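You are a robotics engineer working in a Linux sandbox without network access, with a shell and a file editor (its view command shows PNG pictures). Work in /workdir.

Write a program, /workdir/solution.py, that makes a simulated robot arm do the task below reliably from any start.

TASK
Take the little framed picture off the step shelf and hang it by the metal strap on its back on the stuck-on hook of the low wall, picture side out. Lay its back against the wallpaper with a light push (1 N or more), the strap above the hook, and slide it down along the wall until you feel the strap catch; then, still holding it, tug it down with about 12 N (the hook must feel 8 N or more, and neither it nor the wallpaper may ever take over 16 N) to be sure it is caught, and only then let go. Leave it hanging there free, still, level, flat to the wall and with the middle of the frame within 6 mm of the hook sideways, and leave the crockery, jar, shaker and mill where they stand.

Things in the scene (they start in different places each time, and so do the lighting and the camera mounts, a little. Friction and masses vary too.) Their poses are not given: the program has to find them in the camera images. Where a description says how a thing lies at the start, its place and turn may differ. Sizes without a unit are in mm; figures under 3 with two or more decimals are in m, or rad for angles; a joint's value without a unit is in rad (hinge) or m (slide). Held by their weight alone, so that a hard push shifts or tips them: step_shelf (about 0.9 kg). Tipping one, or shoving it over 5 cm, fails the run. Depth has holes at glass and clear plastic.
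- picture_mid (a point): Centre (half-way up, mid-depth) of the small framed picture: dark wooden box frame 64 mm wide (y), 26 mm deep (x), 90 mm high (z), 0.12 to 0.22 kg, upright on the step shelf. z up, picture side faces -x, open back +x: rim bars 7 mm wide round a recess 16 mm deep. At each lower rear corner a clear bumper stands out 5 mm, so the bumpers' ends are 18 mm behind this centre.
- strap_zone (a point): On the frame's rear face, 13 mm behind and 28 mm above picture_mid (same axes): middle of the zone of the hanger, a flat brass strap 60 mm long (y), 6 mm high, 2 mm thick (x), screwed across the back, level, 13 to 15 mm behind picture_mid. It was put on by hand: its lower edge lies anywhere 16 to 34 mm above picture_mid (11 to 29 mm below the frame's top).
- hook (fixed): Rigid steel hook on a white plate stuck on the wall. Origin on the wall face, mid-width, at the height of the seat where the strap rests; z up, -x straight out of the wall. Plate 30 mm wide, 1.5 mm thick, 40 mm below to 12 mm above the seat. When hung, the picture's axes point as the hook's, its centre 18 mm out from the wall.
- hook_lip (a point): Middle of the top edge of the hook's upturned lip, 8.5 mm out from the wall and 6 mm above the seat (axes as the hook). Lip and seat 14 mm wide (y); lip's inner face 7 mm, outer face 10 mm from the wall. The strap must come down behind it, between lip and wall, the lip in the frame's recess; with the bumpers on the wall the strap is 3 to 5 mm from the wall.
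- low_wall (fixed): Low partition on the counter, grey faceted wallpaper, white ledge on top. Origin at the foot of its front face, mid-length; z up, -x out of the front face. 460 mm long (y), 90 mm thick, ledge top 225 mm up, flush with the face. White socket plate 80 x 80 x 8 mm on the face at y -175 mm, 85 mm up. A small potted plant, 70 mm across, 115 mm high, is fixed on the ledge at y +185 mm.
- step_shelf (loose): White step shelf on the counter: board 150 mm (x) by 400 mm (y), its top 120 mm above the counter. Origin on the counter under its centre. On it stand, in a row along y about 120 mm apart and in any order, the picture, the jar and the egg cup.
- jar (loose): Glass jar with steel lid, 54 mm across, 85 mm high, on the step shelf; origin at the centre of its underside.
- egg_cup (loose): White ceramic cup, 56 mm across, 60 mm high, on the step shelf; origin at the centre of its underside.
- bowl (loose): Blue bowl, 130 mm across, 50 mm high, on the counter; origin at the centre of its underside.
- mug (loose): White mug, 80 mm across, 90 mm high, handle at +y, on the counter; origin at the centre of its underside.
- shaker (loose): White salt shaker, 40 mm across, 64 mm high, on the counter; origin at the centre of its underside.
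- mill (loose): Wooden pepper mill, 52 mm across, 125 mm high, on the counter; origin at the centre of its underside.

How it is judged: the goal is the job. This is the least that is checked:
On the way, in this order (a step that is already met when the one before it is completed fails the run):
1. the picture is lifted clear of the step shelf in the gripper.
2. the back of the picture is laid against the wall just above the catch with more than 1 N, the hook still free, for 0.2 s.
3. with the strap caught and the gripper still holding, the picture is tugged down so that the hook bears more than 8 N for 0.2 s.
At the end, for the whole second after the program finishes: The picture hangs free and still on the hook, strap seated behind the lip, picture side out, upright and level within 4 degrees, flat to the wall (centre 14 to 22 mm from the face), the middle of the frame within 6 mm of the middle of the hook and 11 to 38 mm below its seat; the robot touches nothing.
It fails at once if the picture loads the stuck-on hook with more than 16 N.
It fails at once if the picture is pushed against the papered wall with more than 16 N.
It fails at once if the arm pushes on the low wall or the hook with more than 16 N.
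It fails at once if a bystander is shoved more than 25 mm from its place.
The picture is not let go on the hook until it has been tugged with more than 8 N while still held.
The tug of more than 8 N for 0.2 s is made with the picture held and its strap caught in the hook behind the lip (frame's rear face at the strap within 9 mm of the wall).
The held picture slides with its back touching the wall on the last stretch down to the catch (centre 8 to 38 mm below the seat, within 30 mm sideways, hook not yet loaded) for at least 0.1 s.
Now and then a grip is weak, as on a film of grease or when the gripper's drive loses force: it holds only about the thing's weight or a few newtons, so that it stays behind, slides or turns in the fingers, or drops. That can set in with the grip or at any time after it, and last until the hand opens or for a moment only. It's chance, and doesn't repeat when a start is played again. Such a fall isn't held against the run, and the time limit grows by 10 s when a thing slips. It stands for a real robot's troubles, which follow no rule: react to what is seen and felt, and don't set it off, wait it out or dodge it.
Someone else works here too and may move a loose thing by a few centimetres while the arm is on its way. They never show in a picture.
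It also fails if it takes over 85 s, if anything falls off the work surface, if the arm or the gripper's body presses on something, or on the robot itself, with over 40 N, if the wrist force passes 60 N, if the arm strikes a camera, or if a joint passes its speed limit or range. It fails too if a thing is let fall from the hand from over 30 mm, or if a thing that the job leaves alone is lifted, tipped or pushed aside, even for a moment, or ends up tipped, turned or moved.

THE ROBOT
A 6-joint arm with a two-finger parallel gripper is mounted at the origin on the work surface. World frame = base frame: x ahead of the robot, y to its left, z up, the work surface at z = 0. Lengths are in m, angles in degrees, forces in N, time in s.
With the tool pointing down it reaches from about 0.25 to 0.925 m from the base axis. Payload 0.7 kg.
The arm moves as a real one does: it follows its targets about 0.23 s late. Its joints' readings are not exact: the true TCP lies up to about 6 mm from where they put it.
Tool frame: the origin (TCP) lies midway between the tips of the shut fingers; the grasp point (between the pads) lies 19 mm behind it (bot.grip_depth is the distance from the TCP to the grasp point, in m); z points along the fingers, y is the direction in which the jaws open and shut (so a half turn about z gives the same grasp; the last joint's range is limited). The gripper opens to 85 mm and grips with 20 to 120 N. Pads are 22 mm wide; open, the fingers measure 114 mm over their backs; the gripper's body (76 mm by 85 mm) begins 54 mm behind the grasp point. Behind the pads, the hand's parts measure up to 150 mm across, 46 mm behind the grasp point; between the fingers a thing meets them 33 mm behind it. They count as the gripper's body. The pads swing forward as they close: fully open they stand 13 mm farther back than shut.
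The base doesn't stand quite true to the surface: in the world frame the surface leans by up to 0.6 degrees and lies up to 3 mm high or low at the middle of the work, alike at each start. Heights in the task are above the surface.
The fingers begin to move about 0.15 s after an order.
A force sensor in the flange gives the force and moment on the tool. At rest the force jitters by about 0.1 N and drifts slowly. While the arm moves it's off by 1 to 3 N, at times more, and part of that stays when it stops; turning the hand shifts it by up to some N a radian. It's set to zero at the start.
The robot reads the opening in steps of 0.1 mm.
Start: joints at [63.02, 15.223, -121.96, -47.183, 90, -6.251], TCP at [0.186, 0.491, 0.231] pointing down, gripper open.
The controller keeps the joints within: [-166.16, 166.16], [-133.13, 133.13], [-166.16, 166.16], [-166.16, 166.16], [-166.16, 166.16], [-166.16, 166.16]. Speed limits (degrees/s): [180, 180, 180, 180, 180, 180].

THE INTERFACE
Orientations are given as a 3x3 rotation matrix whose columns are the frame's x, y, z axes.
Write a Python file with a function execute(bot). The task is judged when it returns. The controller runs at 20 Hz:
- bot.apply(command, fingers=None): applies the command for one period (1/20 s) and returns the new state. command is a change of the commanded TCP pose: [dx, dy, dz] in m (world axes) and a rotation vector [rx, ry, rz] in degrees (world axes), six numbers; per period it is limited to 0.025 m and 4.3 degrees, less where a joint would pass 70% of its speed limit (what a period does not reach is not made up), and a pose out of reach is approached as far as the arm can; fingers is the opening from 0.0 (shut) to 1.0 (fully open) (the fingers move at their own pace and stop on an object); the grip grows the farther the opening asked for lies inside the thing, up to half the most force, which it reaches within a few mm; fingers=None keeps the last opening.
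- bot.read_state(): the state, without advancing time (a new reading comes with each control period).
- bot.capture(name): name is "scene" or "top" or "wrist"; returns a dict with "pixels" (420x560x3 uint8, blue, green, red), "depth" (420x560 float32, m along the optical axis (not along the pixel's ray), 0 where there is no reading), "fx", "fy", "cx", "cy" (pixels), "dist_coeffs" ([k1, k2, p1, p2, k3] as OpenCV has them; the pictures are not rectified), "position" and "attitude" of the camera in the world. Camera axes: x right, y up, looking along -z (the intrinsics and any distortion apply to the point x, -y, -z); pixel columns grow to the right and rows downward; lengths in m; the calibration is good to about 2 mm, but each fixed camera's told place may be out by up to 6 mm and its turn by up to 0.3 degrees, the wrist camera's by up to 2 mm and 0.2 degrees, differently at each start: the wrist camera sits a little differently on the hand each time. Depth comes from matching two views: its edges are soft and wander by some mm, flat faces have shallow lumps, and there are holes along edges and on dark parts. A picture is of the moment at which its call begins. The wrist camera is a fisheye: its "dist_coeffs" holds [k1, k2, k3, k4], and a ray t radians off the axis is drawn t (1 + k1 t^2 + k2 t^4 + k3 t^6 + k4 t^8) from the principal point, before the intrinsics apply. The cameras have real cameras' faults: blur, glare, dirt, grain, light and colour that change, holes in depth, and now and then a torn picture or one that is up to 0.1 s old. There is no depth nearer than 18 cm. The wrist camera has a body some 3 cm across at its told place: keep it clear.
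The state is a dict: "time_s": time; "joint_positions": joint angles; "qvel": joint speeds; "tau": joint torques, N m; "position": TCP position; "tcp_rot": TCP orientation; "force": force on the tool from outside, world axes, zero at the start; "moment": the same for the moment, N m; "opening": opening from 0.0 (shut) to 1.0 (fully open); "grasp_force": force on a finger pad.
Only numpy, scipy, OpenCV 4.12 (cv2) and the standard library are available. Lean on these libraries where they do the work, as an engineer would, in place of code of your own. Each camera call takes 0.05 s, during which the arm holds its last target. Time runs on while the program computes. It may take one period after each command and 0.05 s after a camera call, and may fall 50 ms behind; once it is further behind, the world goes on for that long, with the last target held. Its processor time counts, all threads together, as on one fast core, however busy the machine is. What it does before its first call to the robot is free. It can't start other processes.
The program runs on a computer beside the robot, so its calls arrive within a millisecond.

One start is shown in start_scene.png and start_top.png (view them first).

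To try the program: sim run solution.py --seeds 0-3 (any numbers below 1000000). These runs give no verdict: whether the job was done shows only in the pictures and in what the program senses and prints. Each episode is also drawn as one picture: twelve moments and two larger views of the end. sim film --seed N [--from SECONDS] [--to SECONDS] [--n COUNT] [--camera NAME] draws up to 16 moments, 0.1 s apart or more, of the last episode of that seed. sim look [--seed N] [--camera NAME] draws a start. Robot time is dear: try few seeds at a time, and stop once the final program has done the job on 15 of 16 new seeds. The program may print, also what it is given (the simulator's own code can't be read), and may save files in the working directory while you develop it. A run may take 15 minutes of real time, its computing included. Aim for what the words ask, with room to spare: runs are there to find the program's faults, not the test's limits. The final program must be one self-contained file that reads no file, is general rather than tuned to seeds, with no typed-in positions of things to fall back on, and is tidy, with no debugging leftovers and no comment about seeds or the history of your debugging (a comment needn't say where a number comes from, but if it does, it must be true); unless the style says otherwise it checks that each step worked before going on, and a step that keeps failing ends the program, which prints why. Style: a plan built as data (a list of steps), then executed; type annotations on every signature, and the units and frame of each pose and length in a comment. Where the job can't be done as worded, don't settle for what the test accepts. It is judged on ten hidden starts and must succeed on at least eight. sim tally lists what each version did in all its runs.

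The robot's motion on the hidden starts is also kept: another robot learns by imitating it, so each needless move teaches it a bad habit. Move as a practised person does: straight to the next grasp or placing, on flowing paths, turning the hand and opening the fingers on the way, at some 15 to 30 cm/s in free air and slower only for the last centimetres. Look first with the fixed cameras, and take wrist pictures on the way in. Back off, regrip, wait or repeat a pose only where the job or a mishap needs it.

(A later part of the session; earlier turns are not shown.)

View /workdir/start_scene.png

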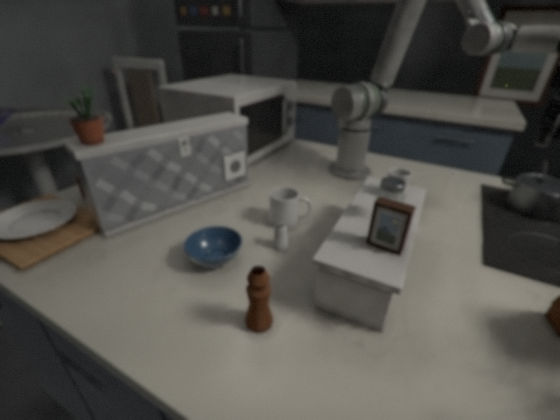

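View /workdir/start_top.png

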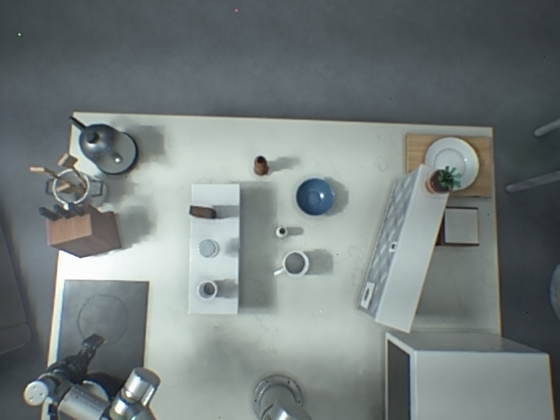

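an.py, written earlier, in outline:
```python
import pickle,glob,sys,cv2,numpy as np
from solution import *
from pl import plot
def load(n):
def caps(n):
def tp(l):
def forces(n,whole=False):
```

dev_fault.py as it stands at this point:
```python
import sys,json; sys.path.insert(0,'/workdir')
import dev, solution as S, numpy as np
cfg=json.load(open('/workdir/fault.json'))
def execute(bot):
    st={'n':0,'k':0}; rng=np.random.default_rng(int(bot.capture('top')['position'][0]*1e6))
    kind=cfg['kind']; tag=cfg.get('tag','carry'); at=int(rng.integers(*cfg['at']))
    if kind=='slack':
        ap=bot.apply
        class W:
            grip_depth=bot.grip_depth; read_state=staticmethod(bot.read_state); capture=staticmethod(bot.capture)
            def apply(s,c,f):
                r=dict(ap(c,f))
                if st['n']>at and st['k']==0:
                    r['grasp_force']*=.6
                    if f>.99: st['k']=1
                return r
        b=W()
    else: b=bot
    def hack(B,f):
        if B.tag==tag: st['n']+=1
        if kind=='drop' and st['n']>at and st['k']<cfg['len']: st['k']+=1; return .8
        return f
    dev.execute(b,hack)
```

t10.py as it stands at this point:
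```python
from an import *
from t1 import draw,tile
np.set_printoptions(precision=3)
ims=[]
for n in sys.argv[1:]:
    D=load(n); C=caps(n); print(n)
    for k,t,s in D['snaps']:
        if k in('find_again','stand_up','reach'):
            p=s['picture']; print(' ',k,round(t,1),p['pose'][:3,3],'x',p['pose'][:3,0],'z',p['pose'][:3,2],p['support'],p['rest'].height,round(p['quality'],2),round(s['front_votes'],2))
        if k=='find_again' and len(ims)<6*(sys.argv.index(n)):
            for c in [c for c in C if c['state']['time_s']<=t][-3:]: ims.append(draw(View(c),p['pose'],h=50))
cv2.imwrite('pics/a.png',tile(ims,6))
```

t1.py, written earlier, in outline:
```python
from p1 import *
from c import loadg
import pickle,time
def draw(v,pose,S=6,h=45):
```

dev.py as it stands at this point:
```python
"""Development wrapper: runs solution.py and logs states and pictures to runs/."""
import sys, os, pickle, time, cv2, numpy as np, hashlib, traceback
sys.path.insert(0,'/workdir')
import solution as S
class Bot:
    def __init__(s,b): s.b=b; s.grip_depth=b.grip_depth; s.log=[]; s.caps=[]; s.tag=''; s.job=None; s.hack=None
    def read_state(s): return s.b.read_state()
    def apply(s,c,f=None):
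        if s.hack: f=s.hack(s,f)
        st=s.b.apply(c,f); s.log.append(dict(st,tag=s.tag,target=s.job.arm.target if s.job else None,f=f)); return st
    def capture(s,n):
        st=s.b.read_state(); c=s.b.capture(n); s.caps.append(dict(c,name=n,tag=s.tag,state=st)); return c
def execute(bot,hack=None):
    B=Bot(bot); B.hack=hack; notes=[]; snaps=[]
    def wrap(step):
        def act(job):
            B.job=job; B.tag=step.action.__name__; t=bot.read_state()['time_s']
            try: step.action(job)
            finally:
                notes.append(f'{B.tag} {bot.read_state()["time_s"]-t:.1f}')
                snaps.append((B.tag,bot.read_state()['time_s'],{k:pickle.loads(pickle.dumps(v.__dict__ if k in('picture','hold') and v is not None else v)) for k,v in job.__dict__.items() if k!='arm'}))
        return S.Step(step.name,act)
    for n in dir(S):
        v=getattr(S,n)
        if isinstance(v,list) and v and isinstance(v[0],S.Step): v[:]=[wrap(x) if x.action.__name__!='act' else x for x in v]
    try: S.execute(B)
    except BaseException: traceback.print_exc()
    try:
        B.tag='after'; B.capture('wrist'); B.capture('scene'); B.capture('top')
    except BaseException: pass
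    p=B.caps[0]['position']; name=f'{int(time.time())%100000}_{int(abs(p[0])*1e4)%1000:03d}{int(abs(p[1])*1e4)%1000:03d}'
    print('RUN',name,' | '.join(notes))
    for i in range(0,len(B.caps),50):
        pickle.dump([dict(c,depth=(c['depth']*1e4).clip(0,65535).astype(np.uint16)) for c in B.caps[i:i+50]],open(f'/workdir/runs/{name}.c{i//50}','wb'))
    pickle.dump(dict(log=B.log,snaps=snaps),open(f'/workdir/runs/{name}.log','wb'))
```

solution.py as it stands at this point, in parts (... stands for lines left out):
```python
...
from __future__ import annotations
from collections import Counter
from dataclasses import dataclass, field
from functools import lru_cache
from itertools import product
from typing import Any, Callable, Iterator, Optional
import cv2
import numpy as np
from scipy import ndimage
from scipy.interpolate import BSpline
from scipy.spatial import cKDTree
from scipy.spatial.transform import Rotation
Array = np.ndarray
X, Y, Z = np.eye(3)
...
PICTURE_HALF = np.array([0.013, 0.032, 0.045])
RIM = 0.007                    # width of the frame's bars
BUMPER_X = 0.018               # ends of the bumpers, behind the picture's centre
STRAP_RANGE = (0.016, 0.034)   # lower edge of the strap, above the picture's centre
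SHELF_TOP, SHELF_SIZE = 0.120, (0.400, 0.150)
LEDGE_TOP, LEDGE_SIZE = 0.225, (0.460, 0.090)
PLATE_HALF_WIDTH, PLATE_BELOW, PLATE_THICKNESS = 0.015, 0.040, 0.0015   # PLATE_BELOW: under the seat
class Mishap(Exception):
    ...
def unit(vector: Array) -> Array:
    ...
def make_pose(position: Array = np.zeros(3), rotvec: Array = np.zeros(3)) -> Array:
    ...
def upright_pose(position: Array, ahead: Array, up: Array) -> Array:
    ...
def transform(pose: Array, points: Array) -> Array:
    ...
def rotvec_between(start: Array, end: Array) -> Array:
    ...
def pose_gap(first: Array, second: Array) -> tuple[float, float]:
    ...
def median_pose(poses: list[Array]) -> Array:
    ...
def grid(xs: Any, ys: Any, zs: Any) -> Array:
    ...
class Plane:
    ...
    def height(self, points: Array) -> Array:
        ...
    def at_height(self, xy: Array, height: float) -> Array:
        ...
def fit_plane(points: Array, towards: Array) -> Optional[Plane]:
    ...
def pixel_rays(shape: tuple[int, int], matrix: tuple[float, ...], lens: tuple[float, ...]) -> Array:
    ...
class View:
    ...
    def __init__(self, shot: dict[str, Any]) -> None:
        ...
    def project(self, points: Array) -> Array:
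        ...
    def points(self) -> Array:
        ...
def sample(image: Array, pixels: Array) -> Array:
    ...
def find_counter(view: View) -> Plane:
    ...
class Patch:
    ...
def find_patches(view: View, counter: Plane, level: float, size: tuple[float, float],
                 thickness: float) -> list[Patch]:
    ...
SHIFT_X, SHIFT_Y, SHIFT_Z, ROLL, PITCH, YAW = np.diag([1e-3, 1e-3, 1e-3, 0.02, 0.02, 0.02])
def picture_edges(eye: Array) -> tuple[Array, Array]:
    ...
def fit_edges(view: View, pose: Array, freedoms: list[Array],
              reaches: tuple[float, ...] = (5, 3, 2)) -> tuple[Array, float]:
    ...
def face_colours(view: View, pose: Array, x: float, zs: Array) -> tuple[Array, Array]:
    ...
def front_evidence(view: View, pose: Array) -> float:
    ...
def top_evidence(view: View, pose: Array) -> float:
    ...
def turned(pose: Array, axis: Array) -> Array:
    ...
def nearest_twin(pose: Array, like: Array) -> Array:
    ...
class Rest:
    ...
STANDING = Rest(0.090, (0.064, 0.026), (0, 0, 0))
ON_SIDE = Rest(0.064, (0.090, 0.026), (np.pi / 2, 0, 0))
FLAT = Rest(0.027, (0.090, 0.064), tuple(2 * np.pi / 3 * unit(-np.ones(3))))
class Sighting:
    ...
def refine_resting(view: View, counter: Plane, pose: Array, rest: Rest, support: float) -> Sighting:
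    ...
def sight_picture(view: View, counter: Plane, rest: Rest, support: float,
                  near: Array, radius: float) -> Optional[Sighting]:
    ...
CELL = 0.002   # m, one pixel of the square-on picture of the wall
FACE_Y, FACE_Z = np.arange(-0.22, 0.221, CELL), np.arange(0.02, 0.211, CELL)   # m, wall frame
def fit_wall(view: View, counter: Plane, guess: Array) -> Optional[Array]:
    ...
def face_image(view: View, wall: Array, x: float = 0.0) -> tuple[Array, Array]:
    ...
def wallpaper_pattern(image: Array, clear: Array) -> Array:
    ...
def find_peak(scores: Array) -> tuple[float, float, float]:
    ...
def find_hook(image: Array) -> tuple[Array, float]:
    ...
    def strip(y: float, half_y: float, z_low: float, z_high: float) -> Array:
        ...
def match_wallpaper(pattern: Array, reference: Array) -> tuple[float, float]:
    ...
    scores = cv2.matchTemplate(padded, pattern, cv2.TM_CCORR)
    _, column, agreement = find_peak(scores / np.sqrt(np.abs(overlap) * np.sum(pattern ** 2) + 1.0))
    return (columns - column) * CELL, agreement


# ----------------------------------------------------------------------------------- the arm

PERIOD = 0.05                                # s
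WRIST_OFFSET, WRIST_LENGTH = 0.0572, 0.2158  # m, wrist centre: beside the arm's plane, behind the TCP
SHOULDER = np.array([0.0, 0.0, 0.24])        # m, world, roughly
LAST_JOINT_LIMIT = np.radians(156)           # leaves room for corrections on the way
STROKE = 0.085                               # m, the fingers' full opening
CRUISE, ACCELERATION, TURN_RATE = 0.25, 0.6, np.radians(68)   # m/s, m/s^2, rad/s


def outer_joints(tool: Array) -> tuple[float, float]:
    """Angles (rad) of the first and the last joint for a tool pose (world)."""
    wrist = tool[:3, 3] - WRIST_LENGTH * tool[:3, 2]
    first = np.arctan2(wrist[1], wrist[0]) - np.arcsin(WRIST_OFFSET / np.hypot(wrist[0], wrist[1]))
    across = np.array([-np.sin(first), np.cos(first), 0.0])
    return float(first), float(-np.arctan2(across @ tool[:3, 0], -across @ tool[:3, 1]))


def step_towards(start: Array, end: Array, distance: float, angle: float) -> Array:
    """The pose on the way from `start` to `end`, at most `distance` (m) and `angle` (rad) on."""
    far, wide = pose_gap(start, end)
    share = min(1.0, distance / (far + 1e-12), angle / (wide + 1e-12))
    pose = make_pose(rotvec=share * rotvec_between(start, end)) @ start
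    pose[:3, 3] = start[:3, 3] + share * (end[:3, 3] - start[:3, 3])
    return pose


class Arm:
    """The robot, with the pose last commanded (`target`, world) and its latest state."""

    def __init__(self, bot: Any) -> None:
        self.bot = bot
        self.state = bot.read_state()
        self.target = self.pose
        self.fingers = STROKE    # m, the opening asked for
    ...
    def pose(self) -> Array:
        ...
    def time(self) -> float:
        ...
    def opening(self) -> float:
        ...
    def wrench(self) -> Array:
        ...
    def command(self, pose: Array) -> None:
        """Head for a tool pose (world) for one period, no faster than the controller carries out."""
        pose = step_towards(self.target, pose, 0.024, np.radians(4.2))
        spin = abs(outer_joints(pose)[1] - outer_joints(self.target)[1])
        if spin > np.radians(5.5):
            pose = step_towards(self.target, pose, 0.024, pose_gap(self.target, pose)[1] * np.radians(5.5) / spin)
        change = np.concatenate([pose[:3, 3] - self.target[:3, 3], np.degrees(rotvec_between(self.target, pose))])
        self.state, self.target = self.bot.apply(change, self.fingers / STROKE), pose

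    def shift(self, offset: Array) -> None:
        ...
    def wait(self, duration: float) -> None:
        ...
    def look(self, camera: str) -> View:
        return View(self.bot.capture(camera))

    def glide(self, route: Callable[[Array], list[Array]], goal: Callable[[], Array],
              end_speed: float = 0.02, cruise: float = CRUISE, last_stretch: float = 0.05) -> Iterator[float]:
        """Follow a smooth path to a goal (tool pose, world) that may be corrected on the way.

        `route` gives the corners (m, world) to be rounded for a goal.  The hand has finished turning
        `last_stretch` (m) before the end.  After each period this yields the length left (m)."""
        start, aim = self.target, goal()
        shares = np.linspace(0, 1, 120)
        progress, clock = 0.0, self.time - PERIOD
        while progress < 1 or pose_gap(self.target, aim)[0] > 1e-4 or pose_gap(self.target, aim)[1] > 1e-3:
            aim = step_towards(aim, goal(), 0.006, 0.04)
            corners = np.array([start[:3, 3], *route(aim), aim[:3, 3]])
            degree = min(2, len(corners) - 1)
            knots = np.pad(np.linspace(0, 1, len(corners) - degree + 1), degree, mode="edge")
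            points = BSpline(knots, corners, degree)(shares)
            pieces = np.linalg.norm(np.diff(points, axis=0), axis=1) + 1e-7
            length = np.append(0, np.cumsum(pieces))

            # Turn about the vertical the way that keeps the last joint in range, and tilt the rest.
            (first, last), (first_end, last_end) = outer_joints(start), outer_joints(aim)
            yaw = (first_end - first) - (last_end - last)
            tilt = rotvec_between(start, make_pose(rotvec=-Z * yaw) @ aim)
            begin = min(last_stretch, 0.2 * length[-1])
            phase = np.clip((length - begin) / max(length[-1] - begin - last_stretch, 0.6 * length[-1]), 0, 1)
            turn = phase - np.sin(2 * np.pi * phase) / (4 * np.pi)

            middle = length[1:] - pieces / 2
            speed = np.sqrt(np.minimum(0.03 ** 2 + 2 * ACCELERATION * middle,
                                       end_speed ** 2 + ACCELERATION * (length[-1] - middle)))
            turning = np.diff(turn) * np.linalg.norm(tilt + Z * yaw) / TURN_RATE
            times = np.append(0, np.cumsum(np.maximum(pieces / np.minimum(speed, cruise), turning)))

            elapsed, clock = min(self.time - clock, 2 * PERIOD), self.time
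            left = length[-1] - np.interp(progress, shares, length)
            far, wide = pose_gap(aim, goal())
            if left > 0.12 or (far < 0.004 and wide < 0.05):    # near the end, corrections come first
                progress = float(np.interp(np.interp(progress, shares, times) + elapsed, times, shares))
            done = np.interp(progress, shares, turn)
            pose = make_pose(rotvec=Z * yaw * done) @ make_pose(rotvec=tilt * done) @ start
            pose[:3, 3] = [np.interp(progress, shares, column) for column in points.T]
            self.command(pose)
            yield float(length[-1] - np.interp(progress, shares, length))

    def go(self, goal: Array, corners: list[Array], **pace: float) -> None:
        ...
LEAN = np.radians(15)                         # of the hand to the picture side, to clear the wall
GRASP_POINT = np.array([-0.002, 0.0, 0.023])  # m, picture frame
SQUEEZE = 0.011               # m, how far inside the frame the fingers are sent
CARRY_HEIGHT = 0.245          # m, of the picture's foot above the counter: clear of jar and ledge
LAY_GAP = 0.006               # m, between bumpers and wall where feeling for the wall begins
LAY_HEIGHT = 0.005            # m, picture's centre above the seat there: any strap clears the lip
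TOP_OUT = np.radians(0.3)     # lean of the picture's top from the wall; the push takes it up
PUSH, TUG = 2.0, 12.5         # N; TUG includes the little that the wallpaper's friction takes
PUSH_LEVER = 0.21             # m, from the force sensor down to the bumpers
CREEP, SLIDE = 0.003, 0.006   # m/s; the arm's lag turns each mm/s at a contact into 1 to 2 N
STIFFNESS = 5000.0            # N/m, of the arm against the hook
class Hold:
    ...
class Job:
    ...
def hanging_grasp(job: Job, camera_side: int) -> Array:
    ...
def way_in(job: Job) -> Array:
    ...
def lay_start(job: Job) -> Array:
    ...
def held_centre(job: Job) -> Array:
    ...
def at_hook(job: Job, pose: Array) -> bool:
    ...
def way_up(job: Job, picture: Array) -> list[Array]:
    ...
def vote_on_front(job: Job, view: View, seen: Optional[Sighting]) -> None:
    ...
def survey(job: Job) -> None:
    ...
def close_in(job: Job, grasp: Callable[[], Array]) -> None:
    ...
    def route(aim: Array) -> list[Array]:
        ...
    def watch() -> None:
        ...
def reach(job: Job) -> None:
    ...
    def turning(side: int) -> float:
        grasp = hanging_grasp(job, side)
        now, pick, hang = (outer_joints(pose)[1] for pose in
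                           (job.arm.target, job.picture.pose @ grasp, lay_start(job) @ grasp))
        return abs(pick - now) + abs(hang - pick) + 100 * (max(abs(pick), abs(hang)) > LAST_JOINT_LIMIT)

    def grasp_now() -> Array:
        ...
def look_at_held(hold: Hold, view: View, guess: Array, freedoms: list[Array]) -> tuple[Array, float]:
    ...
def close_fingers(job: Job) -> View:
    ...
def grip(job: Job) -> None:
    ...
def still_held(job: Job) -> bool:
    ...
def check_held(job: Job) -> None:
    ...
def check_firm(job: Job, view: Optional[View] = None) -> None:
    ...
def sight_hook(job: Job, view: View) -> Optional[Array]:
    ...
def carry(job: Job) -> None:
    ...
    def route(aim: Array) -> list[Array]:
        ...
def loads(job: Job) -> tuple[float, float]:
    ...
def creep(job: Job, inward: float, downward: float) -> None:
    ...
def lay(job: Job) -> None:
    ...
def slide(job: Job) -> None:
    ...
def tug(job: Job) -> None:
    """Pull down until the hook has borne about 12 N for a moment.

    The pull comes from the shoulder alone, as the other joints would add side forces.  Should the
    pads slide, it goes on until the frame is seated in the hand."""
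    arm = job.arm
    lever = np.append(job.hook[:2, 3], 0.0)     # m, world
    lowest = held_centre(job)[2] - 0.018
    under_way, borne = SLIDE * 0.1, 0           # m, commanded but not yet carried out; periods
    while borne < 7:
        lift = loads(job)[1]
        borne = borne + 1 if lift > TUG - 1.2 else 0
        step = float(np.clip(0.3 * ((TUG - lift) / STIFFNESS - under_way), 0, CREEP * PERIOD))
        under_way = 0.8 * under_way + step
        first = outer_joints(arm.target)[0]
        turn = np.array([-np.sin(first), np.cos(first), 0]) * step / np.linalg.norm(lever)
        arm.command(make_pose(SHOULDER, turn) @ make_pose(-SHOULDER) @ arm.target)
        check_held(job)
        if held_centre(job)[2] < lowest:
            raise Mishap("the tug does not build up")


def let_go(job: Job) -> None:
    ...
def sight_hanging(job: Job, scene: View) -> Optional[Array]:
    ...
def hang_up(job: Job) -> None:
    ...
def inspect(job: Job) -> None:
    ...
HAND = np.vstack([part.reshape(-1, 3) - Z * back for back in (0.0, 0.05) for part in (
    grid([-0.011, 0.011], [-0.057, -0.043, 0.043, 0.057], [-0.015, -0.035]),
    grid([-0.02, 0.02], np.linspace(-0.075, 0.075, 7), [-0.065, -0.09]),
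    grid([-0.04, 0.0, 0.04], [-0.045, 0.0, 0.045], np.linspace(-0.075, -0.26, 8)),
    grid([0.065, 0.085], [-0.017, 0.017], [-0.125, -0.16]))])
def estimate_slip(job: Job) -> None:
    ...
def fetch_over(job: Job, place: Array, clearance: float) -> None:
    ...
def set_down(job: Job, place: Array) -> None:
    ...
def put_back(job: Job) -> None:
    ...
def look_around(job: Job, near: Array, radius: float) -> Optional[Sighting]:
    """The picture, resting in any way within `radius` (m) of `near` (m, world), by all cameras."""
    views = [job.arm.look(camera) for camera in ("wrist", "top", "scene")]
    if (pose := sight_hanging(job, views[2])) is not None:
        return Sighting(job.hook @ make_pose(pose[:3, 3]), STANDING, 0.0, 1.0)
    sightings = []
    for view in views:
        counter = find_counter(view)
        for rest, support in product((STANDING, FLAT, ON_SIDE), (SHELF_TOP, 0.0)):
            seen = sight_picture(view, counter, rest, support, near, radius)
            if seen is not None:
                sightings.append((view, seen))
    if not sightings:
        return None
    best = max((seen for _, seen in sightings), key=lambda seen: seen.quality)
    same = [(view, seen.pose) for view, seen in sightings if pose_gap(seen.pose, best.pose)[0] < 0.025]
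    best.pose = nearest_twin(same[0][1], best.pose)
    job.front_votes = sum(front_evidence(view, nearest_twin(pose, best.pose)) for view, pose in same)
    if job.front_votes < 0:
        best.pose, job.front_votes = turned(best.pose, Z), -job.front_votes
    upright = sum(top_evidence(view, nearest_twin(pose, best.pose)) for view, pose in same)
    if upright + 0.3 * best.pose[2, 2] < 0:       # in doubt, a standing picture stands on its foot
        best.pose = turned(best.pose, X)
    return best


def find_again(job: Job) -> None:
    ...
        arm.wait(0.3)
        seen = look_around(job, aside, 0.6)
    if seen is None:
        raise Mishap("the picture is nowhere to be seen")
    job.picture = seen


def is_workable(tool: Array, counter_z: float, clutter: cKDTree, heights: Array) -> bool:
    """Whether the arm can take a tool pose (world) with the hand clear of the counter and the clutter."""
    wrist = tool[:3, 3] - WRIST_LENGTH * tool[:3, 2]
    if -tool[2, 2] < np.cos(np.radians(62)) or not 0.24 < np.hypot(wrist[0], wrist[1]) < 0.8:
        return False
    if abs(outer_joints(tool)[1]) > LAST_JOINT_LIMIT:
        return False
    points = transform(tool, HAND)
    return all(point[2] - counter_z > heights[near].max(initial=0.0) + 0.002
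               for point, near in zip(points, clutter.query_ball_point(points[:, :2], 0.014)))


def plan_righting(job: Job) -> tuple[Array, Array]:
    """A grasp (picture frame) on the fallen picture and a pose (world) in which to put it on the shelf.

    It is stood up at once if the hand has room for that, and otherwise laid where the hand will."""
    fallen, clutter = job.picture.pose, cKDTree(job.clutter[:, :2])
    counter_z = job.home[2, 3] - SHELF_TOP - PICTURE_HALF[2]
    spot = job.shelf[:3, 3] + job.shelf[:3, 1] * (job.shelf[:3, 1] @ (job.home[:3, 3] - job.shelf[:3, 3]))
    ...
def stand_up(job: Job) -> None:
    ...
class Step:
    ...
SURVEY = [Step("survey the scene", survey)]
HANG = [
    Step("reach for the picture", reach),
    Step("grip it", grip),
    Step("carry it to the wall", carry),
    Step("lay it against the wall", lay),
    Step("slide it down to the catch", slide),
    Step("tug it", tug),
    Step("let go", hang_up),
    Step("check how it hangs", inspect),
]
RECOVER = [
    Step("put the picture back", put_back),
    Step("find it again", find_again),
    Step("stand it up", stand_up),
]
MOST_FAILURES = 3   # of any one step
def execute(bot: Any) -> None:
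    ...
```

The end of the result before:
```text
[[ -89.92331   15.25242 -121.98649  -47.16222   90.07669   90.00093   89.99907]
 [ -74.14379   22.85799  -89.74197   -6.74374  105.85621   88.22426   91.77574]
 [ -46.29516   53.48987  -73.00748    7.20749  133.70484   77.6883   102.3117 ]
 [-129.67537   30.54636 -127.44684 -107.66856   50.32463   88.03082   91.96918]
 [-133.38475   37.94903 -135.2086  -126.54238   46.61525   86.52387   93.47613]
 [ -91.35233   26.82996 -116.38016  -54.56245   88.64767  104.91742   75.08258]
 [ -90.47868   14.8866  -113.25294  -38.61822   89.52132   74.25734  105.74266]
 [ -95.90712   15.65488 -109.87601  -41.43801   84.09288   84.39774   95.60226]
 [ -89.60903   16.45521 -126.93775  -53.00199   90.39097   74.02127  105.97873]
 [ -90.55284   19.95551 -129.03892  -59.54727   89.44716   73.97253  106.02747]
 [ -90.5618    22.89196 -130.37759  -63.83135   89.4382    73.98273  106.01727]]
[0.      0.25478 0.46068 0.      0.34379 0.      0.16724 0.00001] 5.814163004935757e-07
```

```bash
cd /workdir; python3 - <<'E'
s=open('p3.py').read()
a=s.index('PERIOD = '); b=s.index('def step_towards')
s=s[:a]+'''PERIOD = 0.05    # s
STROKE = 0.085   # m, the fingers' full opening
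CRUISE, ACCELERATION, TURN_RATE = 0.25, 0.6, np.radians(68)   # m/s, m/s^2, rad/s
JOINT_ROOM = np.radians([156, 123, 156, 156, 156, 156])       # the limits, less room for corrections

# The links (m), fitted to the robot's own readings of joints and TCP.
SHOULDER = np.array([0.0, 0.0, 0.2548])      # world
UPPER_ARM, FOREARM, WRIST_LINK = 0.4607, 0.3438, 0.1672
WRIST_OFFSET, WRIST_LENGTH = 0.0572, 0.2158  # wrist centre: beside the arm's plane, behind the TCP


def joint_angles(tool: Array) -> Array:
    """The six joint angles (rad) for a tool pose (world), with the elbow up."""
    wrist = tool[:3, 3] - WRIST_LENGTH * tool[:3, 2] - SHOULDER
    base = np.arctan2(wrist[1], wrist[0]) - np.arcsin(WRIST_OFFSET / np.hypot(wrist[0], wrist[1]))
    outward, across = np.array([np.cos(base), np.sin(base), 0]), np.array([-np.sin(base), np.cos(base), 0])
    link = unit(np.cross(tool[:3, 2], across))
    end = wrist - WRIST_LINK * link
    span = np.hypot(end @ outward, end[2])
    bend = np.arccos(np.clip((span ** 2 - UPPER_ARM ** 2 - FOREARM ** 2) / (2 * UPPER_ARM * FOREARM), -1, 1))
    shoulder = (np.arctan2(end @ outward, end[2])
                - np.arctan2(FOREARM * np.sin(bend), UPPER_ARM + FOREARM * np.cos(bend)))
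    return np.array([base, shoulder, -bend, np.arctan2(link @ outward, link[2]) - shoulder - bend,
                     np.arccos(-across @ tool[:3, 2]), -np.arctan2(across @ tool[:3, 0], -across @ tool[:3, 1])])


'''+s[b:]
a=s.index('        spin = abs('); b=s.index('        change = np.concatenate')
s=s[:a]+'''        swing = np.abs(joint_angles(pose) - joint_angles(self.target)).max() / np.radians(5.5)
        if swing > 1:
            pose = step_towards(self.target, pose, *np.divide(pose_gap(self.target, pose), swing))
'''+s[b:]
s=s.replace('''            (first, last), (first_end, last_end) = outer_joints(start), outer_joints(aim)
            yaw = (first_end - first) - (last_end - last)
''','''            travel = joint_angles(aim) - joint_angles(start)
            yaw = travel[0] - travel[5]
''')
s=s.replace('''            if left > 0.12 or (far < 0.004 and wide < 0.05):    # near the end, corrections come first
''','''            correcting = left < 0.12 and (far > 0.004 or wide > 0.05)
            if not correcting and pose_gap(self.target, pose)[0] < 0.01 and pose_gap(self.target, pose)[1] < 0.1:
''').replace("start, aim = self.target, goal()","start, pose, aim = self.target, self.target, goal()")
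s=s.replace('''The hand has finished turning
        `last_stretch` (m) before the end.  After each period this yields the length left (m)."""''','''The hand has finished turning
        `last_stretch` (m) before the end, and near the end corrections come before progress.
        After each period this yields the length left (m)."""''')
open('p3.py','w').write(s)

s=open('p4.py').read()
s=s.replace("outer_joints(pose)[1]","joint_angles(pose)[5]").replace("LAST_JOINT_LIMIT)\n","JOINT_ROOM[5])\n").replace("first = outer_joints(arm.target)[0]","base = joint_angles(arm.target)[0]").replace("-np.sin(first), np.cos(first)","-np.sin(base), np.cos(base)")
a=s.index('def is_workable'); b=s.index('    return all(point[2]')
s=s[:a]+'''def is_workable(tool: Array, counter_z: float, clutter: cKDTree, heights: Array) -> bool:
    """Whether the arm can take a tool pose (world) clear of the counter (at `counter_z`, m) and the clutter."""
    joints = joint_angles(tool)
    if (-tool[2, 2] < np.cos(np.radians(62)) or np.any(np.abs(joints) > JOINT_ROOM)
            or joints[2] > -0.4 or np.sin(joints[4]) < 0.4):
        return False
    # The undersides of the wrist link and the forearm, in the frame that turns with the base.
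    slopes = np.cumsum(joints[1:4] * [1, -1, 1])
    links = np.array([UPPER_ARM, FOREARM, WRIST_LINK])[:, None] * np.column_stack([np.sin(slopes), 0 * slopes, np.cos(slopes)])
    elbow, end, wrist = SHOULDER + np.cumsum(links, axis=0)
    spine = np.vstack([np.linspace(elbow, end, 12), np.linspace(end, wrist, 7)])
    limbs = spine[:, None] + grid([-0.04, 0.04], np.linspace(-0.11, 0.11, 7), [-0.055]).reshape(-1, 3)
    points = np.vstack([transform(tool, HAND), transform(make_pose(rotvec=Z * joints[0]), limbs.reshape(-1, 3))])
'''+s[b:]
a=s.index('    same = [(view, seen.pose)'); b=s.index('    job.front_votes = sum(')
s=s[:a]+'''    best.pose = nearest_twin(next(seen.pose for _, seen in sightings      # the wrist camera's, if any
                                  if pose_gap(seen.pose, best.pose)[0] < 0.025), best.pose)
    fits = [(view, refine_resting(view, find_counter(view), best.pose, best.rest, best.support)) for view in views]
    same = [(view, seen.pose) for view, seen in fits if seen.quality > 0.35]
'''+s[b:]
open('p4.py','w').write(s)
E
cat p1.py p2.py p3.py p4.py > solution.py; grep -n outer_joints solution.py; python3 - <<'E'
from an import *
L=load('23136_816')['log']; print(max(abs(np.degrees(joint_angles(tp(l)))-l['joint_positions']).max() for l in L))
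E
sed -i 's/except BaseException: traceback.print_exc()/except BaseException as e: print(traceback.format_exc()[-900:] if type(e).__name__!="Over" else "OVER")/' dev.py
echo '{"kind":"slack","at":[3,45]}' > fault.json; sim run dev_fault.py --seeds 18-21 | grep -v drawn
```

```text
0.009593195011433409
seed 18: ran (23.92 s, 0.12 s of it while the program computed)
  peaks (forces smoothed over 0.04 s; joint_speed as a share of its limit): {'wrist_N': 12.37, 'joint_speed': 0.43}
  printed:
    could not carry it to the wall at 4.5 s: the grip has gone slack
    it hangs +0.3 mm from the hook's middle and -0.1 degrees from level
    RUN 23291_642071 survey 0.2 | reach 3.2 | grip 0.5 | carry 0.6 | put_back 3.3 | find_again 1.6 | stand_up 0.0 | reach 1.1 | grip 0.4 | carry 2.8 | lay 2.8 | slide 3.3 | tug 1.4 | hang_up 1.4 | inspect 0.1
seed 19: stopped at 41.20 s: the force at the wrist passed 60 N (41.2 s, 0.23 s of it while the program computed)
  peaks (forces smoothed over 0.04 s; joint_speed as a share of its limit): {'wrist_N': 74.42, 'joint_speed': 0.33}
  printed:
    could not carry it to the wall at 5.7 s: the grip has gone slack
    could not carry it to the wall at 16.7 s: the grip has gone slack
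    could not check how it hangs at 37.0 s: the picture is not seen on the hook
    OVER
    RUN 23338_767164 survey 0.1 | reach 2.4 | grip 0.5 | carry 2.8 | put_back 6.0 | find_again 1.5 | stand_up 0.0 | reach 2.4 | grip 0.5 | carry 0.6 | put_back 2.6 | find_again 1.6 | stand_up 0.0 | reach 1.6 | grip 0.5 | carry 3.4 | lay 2.6 | slide 5.3 | tug 1.2 | hang_up 1.3 | inspect 0.1 | put_back 0.4 | find_again 2.2 | stand_up 0.0
    Exception ignored in: <_io.TextIOWrapper mode='rw' encoding='UTF-8'>
    Traceback (most recent call last):
    BrokenPipeError: [Errno 32] Broken pipe
seed 20: ran (28.68 s, 0.18 s of it while the program computed)
  peaks (forces smoothed over 0.04 s; joint_speed as a share of its limit): {'wrist_N': 16.02, 'joint_speed': 0.42}
  printed:
    could not carry it to the wall at 5.6 s: the grip has gone slack
    it hangs -0.5 mm from the hook's middle and -0.0 degrees from level
    RUN 23303_761413 survey 0.2 | reach 2.6 | grip 0.4 | carry 2.4 | put_back 5.6 | find_again 1.6 | stand_up 0.0 | reach 1.0 | grip 0.5 | carry 3.1 | lay 2.6 | slide 4.8 | tug 1.0 | hang_up 1.3 | inspect 0.1
seed 21: ran (19.49 s, 0.14 s of it while the program computed)
  peaks (forces smoothed over 0.04 s; joint_speed as a share of its limit): {'wrist_N': 6.33, 'joint_speed': 0.39}
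  printed:
    could not carry it to the wall at 4.9 s: the grip has gone slack
    could not carry it to the wall at 12.9 s: the grip has gone slack
    could not carry it to the wall at 18.0 s: the grip has gone slack
    giving up: failed 3 times to carry it to the wall
    RUN 23316_754407 survey 0.2 | reach 3.6 | grip 0.5 | carry 0.6 | put_back 3.2 | find_again 1.5 | stand_up 0.0 | reach 2.4 | grip 0.4 | carry 0.5 | put_back 0.3 | find_again 1.6 | stand_up 0.0 | reach 2.3 | grip 0.4 | carry 0.5
4 run
```

```bash
cd /workdir; python3 an.py w 767164 754407; python3 an.py s -4; sim film --seed 19 --from 33 --to 41.2 --n 12; python3 t10.py 767164 754407
```

View /workdir/pics/f.png

View /workdir/pics/a.png

```text
23291_642071 side -1 touch [0.5 0.2 1. ] end [  0.8   1.  -18.1] push 1.8..4.9 fric 1.4 tug max [ 6.4 -2.5 11.6] lat min -4.1 end [ 6.2 -3.9 11.5] look [ 1.7 -0.  -2.8] [0.  0.6 0. ]
23303_761413 side -1 touch [ 0.3 -0.1  1. ] end [  0.6   0.3 -27.4] push 2.0..6.5 fric 1.3 tug max [10.6 -3.9 12.7] lat min -5.2 end [10.5 -4.8 12.5] look [ 1.  -0.  -1.3] [-0.   0.7  0. ]
23316_754407 -
23338_767164 side -1 touch [0.4 0.  0.9] end [  0.2   0.6 -29.7] push 2.3..7.6 fric 2.6 tug max [14.1 -5.1 14.2] lat min -7.8 end [14.  -7.6 14. ] look [ 7.5  0.  -8.9] [-0.   2.5 -0. ]
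picture: /workdir/pics/part_2_19.png
767164
  reach 2.5 [0.345 0.296 0.165] x [0.151 0.989 0.001] z [ 0.018 -0.004  1.   ] 0.12 0.09 0.7 0.42
  find_again 13.2 [0.346 0.298 0.164] x [-0.163 -0.987 -0.002] z [ 0.018 -0.005  1.   ] 0.12 0.09 0.72 0.36
  stand_up 13.2 [0.346 0.298 0.164] x [-0.163 -0.987 -0.002] z [ 0.018 -0.005  1.   ] 0.12 0.09 0.72 0.36
  reach 15.6 [0.347 0.297 0.165] x [0.152 0.988 0.001] z [ 0.018 -0.004  1.   ] 0.12 0.09 0.72 1.09
  find_again 20.9 [0.346 0.297 0.164] x [-0.157 -0.988 -0.002] z [ 0.018 -0.005  1.   ] 0.12 0.09 0.7 0.46
  stand_up 20.9 [0.346 0.297 0.164] x [-0.157 -0.988 -0.002] z [ 0.018 -0.005  1.   ] 0.12 0.09 0.7 0.46
  reach 22.5 [0.346 0.294 0.164] x [-0.157 -0.988  0.006] z [0.019 0.003 1.   ] 0.12 0.09 0.7 0.17
  find_again 39.6 [ 0.452 -0.263  0.157] x [0.307 0.952 0.004] z [ 0.008 -0.006  1.   ] 0.12 0.09 0.59 2.47
  stand_up 39.6 [ 0.452 -0.263  0.157] x [0.307 0.952 0.004] z [ 0.008 -0.006  1.   ] 0.12 0.09 0.59 2.47
754407
  reach 3.8 [0.612 0.114 0.161] x [ 0.862 -0.507 -0.017] z [0.022 0.004 1.   ] 0.12 0.09 0.84 5.6
  find_again 9.5 [0.614 0.114 0.161] x [-0.86   0.51   0.017] z [0.022 0.004 1.   ] 0.12 0.09 0.99 0.0
  stand_up 9.5 [0.614 0.114 0.161] x [-0.86   0.51   0.017] z [0.022 0.004 1.   ] 0.12 0.09 0.99 0.0
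  reach 11.9 [0.614 0.114 0.161] x [ 0.858 -0.514 -0.017] z [0.022 0.004 1.   ] 0.12 0.09 0.99 4.28
  find_again 14.8 [0.612 0.111 0.161] x [-0.861  0.509  0.017] z [0.022 0.004 1.   ] 0.12 0.09 0.96 0.0
  stand_up 14.8 [0.612 0.111 0.161] x [-0.861  0.509  0.017] z [0.022 0.004 1.   ] 0.12 0.09 0.96 0.0
  reach 17.1 [0.612 0.113 0.161] x [ 0.861 -0.509 -0.017] z [0.022 0.003 1.   ] 0.12 0.09 0.96 3.06
```

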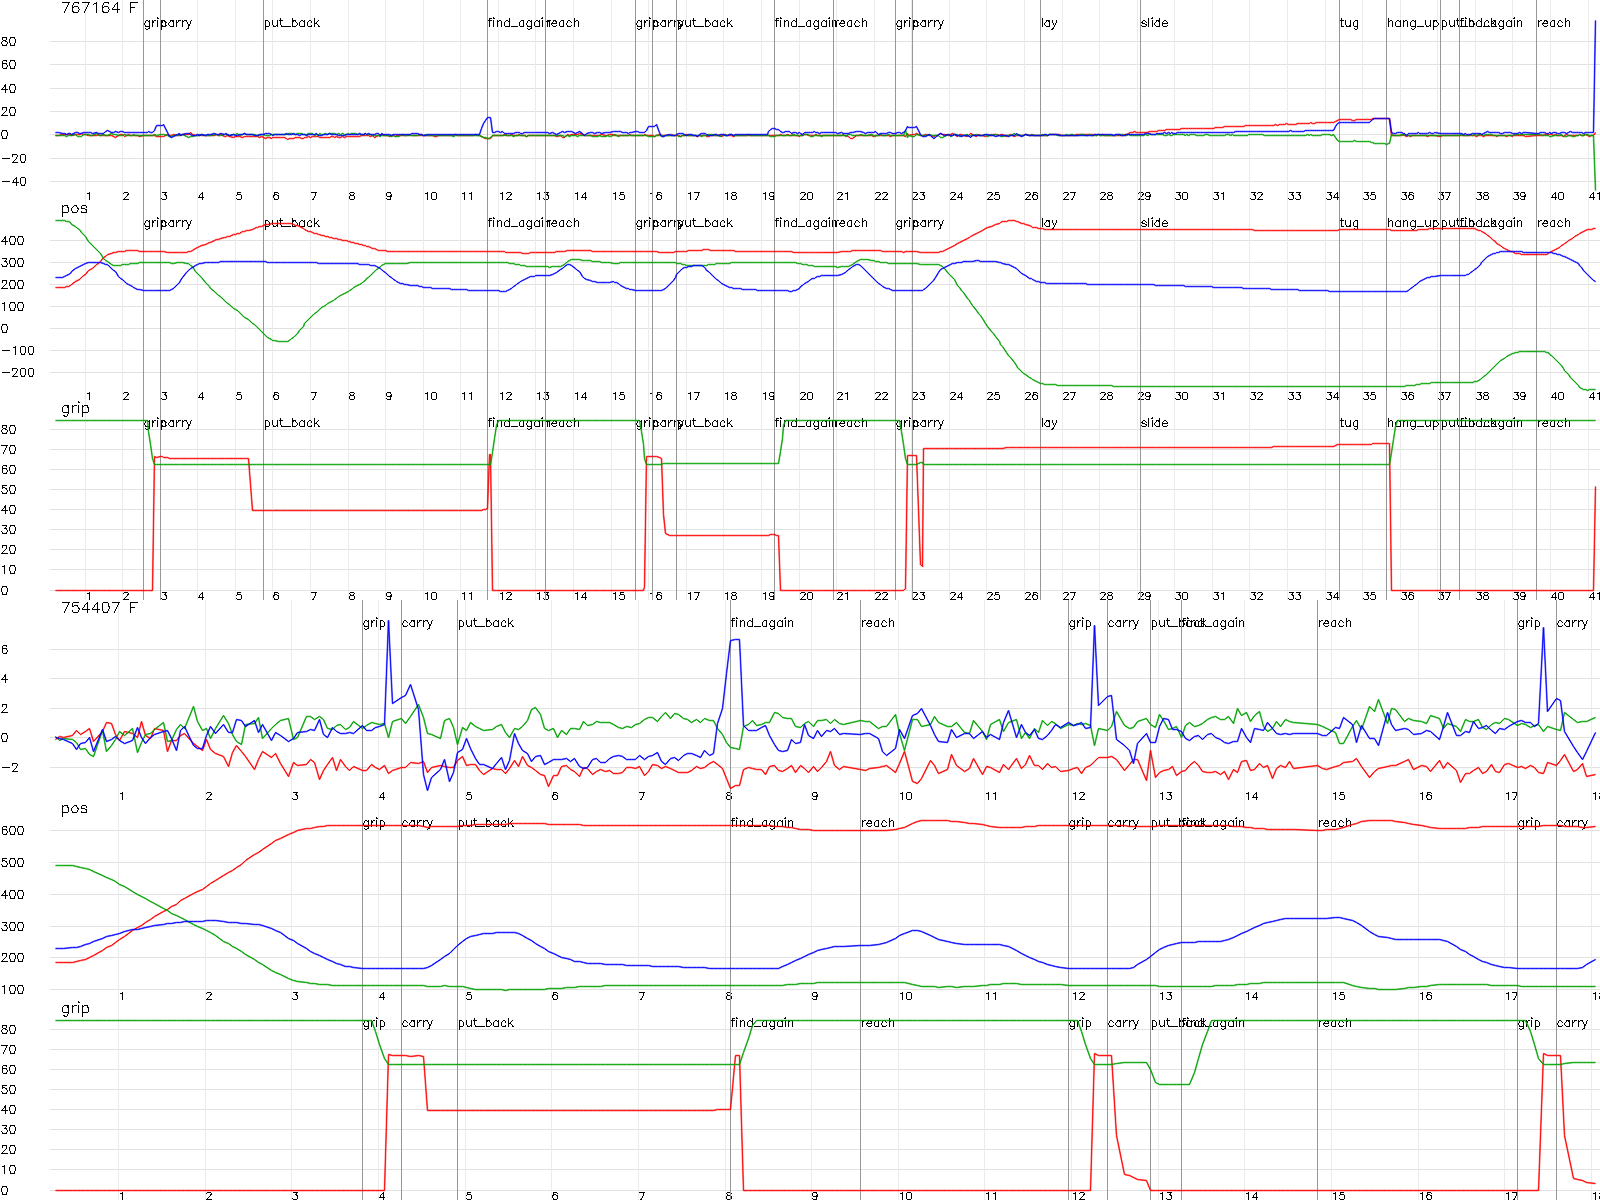

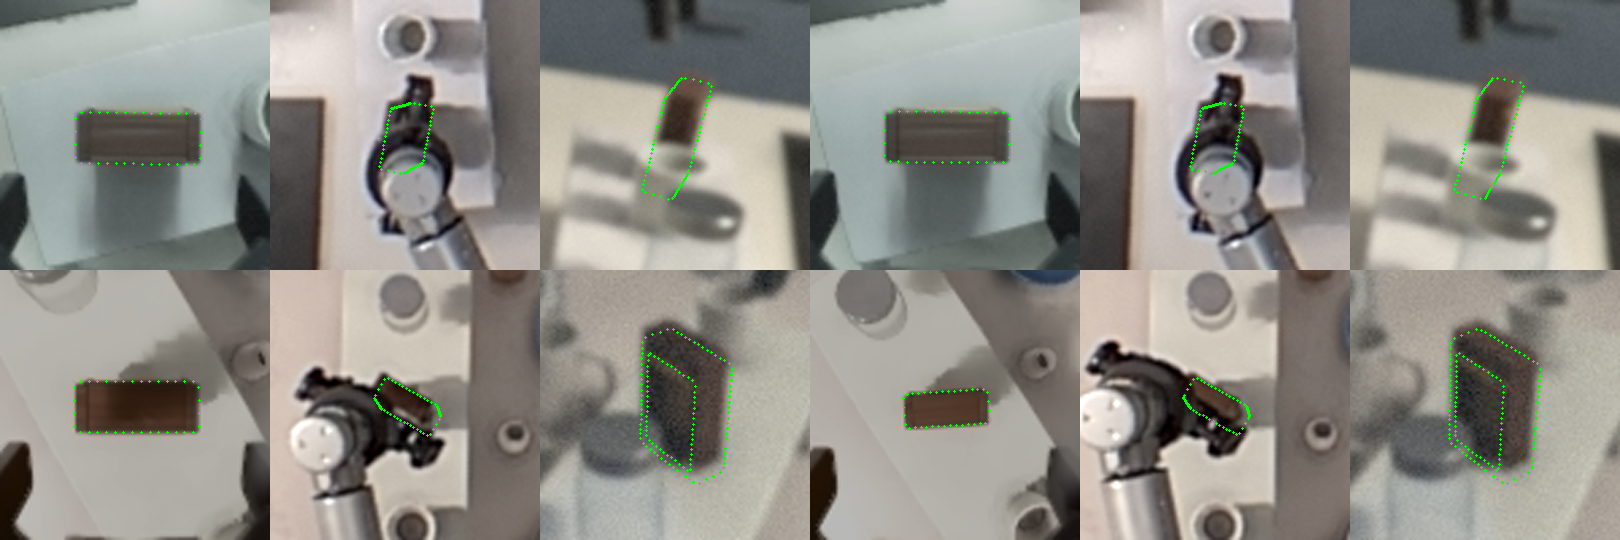

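View /workdir/pics/part_2_19.png

```bash
cd /workdir; python3 an.py f 767164 761413 642071; python3 - <<'E'
from an import *
from t1 import draw,tile
D=load('767164'); C=caps('767164'); R=[(t,s) for k,t,s in D['snaps'] if k=='reach']; ims=[]
for t,s in R[:3]:
    p=s['picture']['pose']
    for c in [c for c in C if c['state']['time_s']<=t and c['name']=='wrist'][-6:]:
        v=View(c); e=refine_resting(v,find_counter(v),p,STANDING,.12); ims.append(cv2.putText(draw(v,e.pose),f'{e.quality:.2f} {front_evidence(v,e.pose):.2f}',(5,20),0,.6,(0,0,255),2))
cv2.imwrite('pics/a.png',tile(ims,6))
E
```

View /workdir/pics/a.png

View /workdir/pics/f.png

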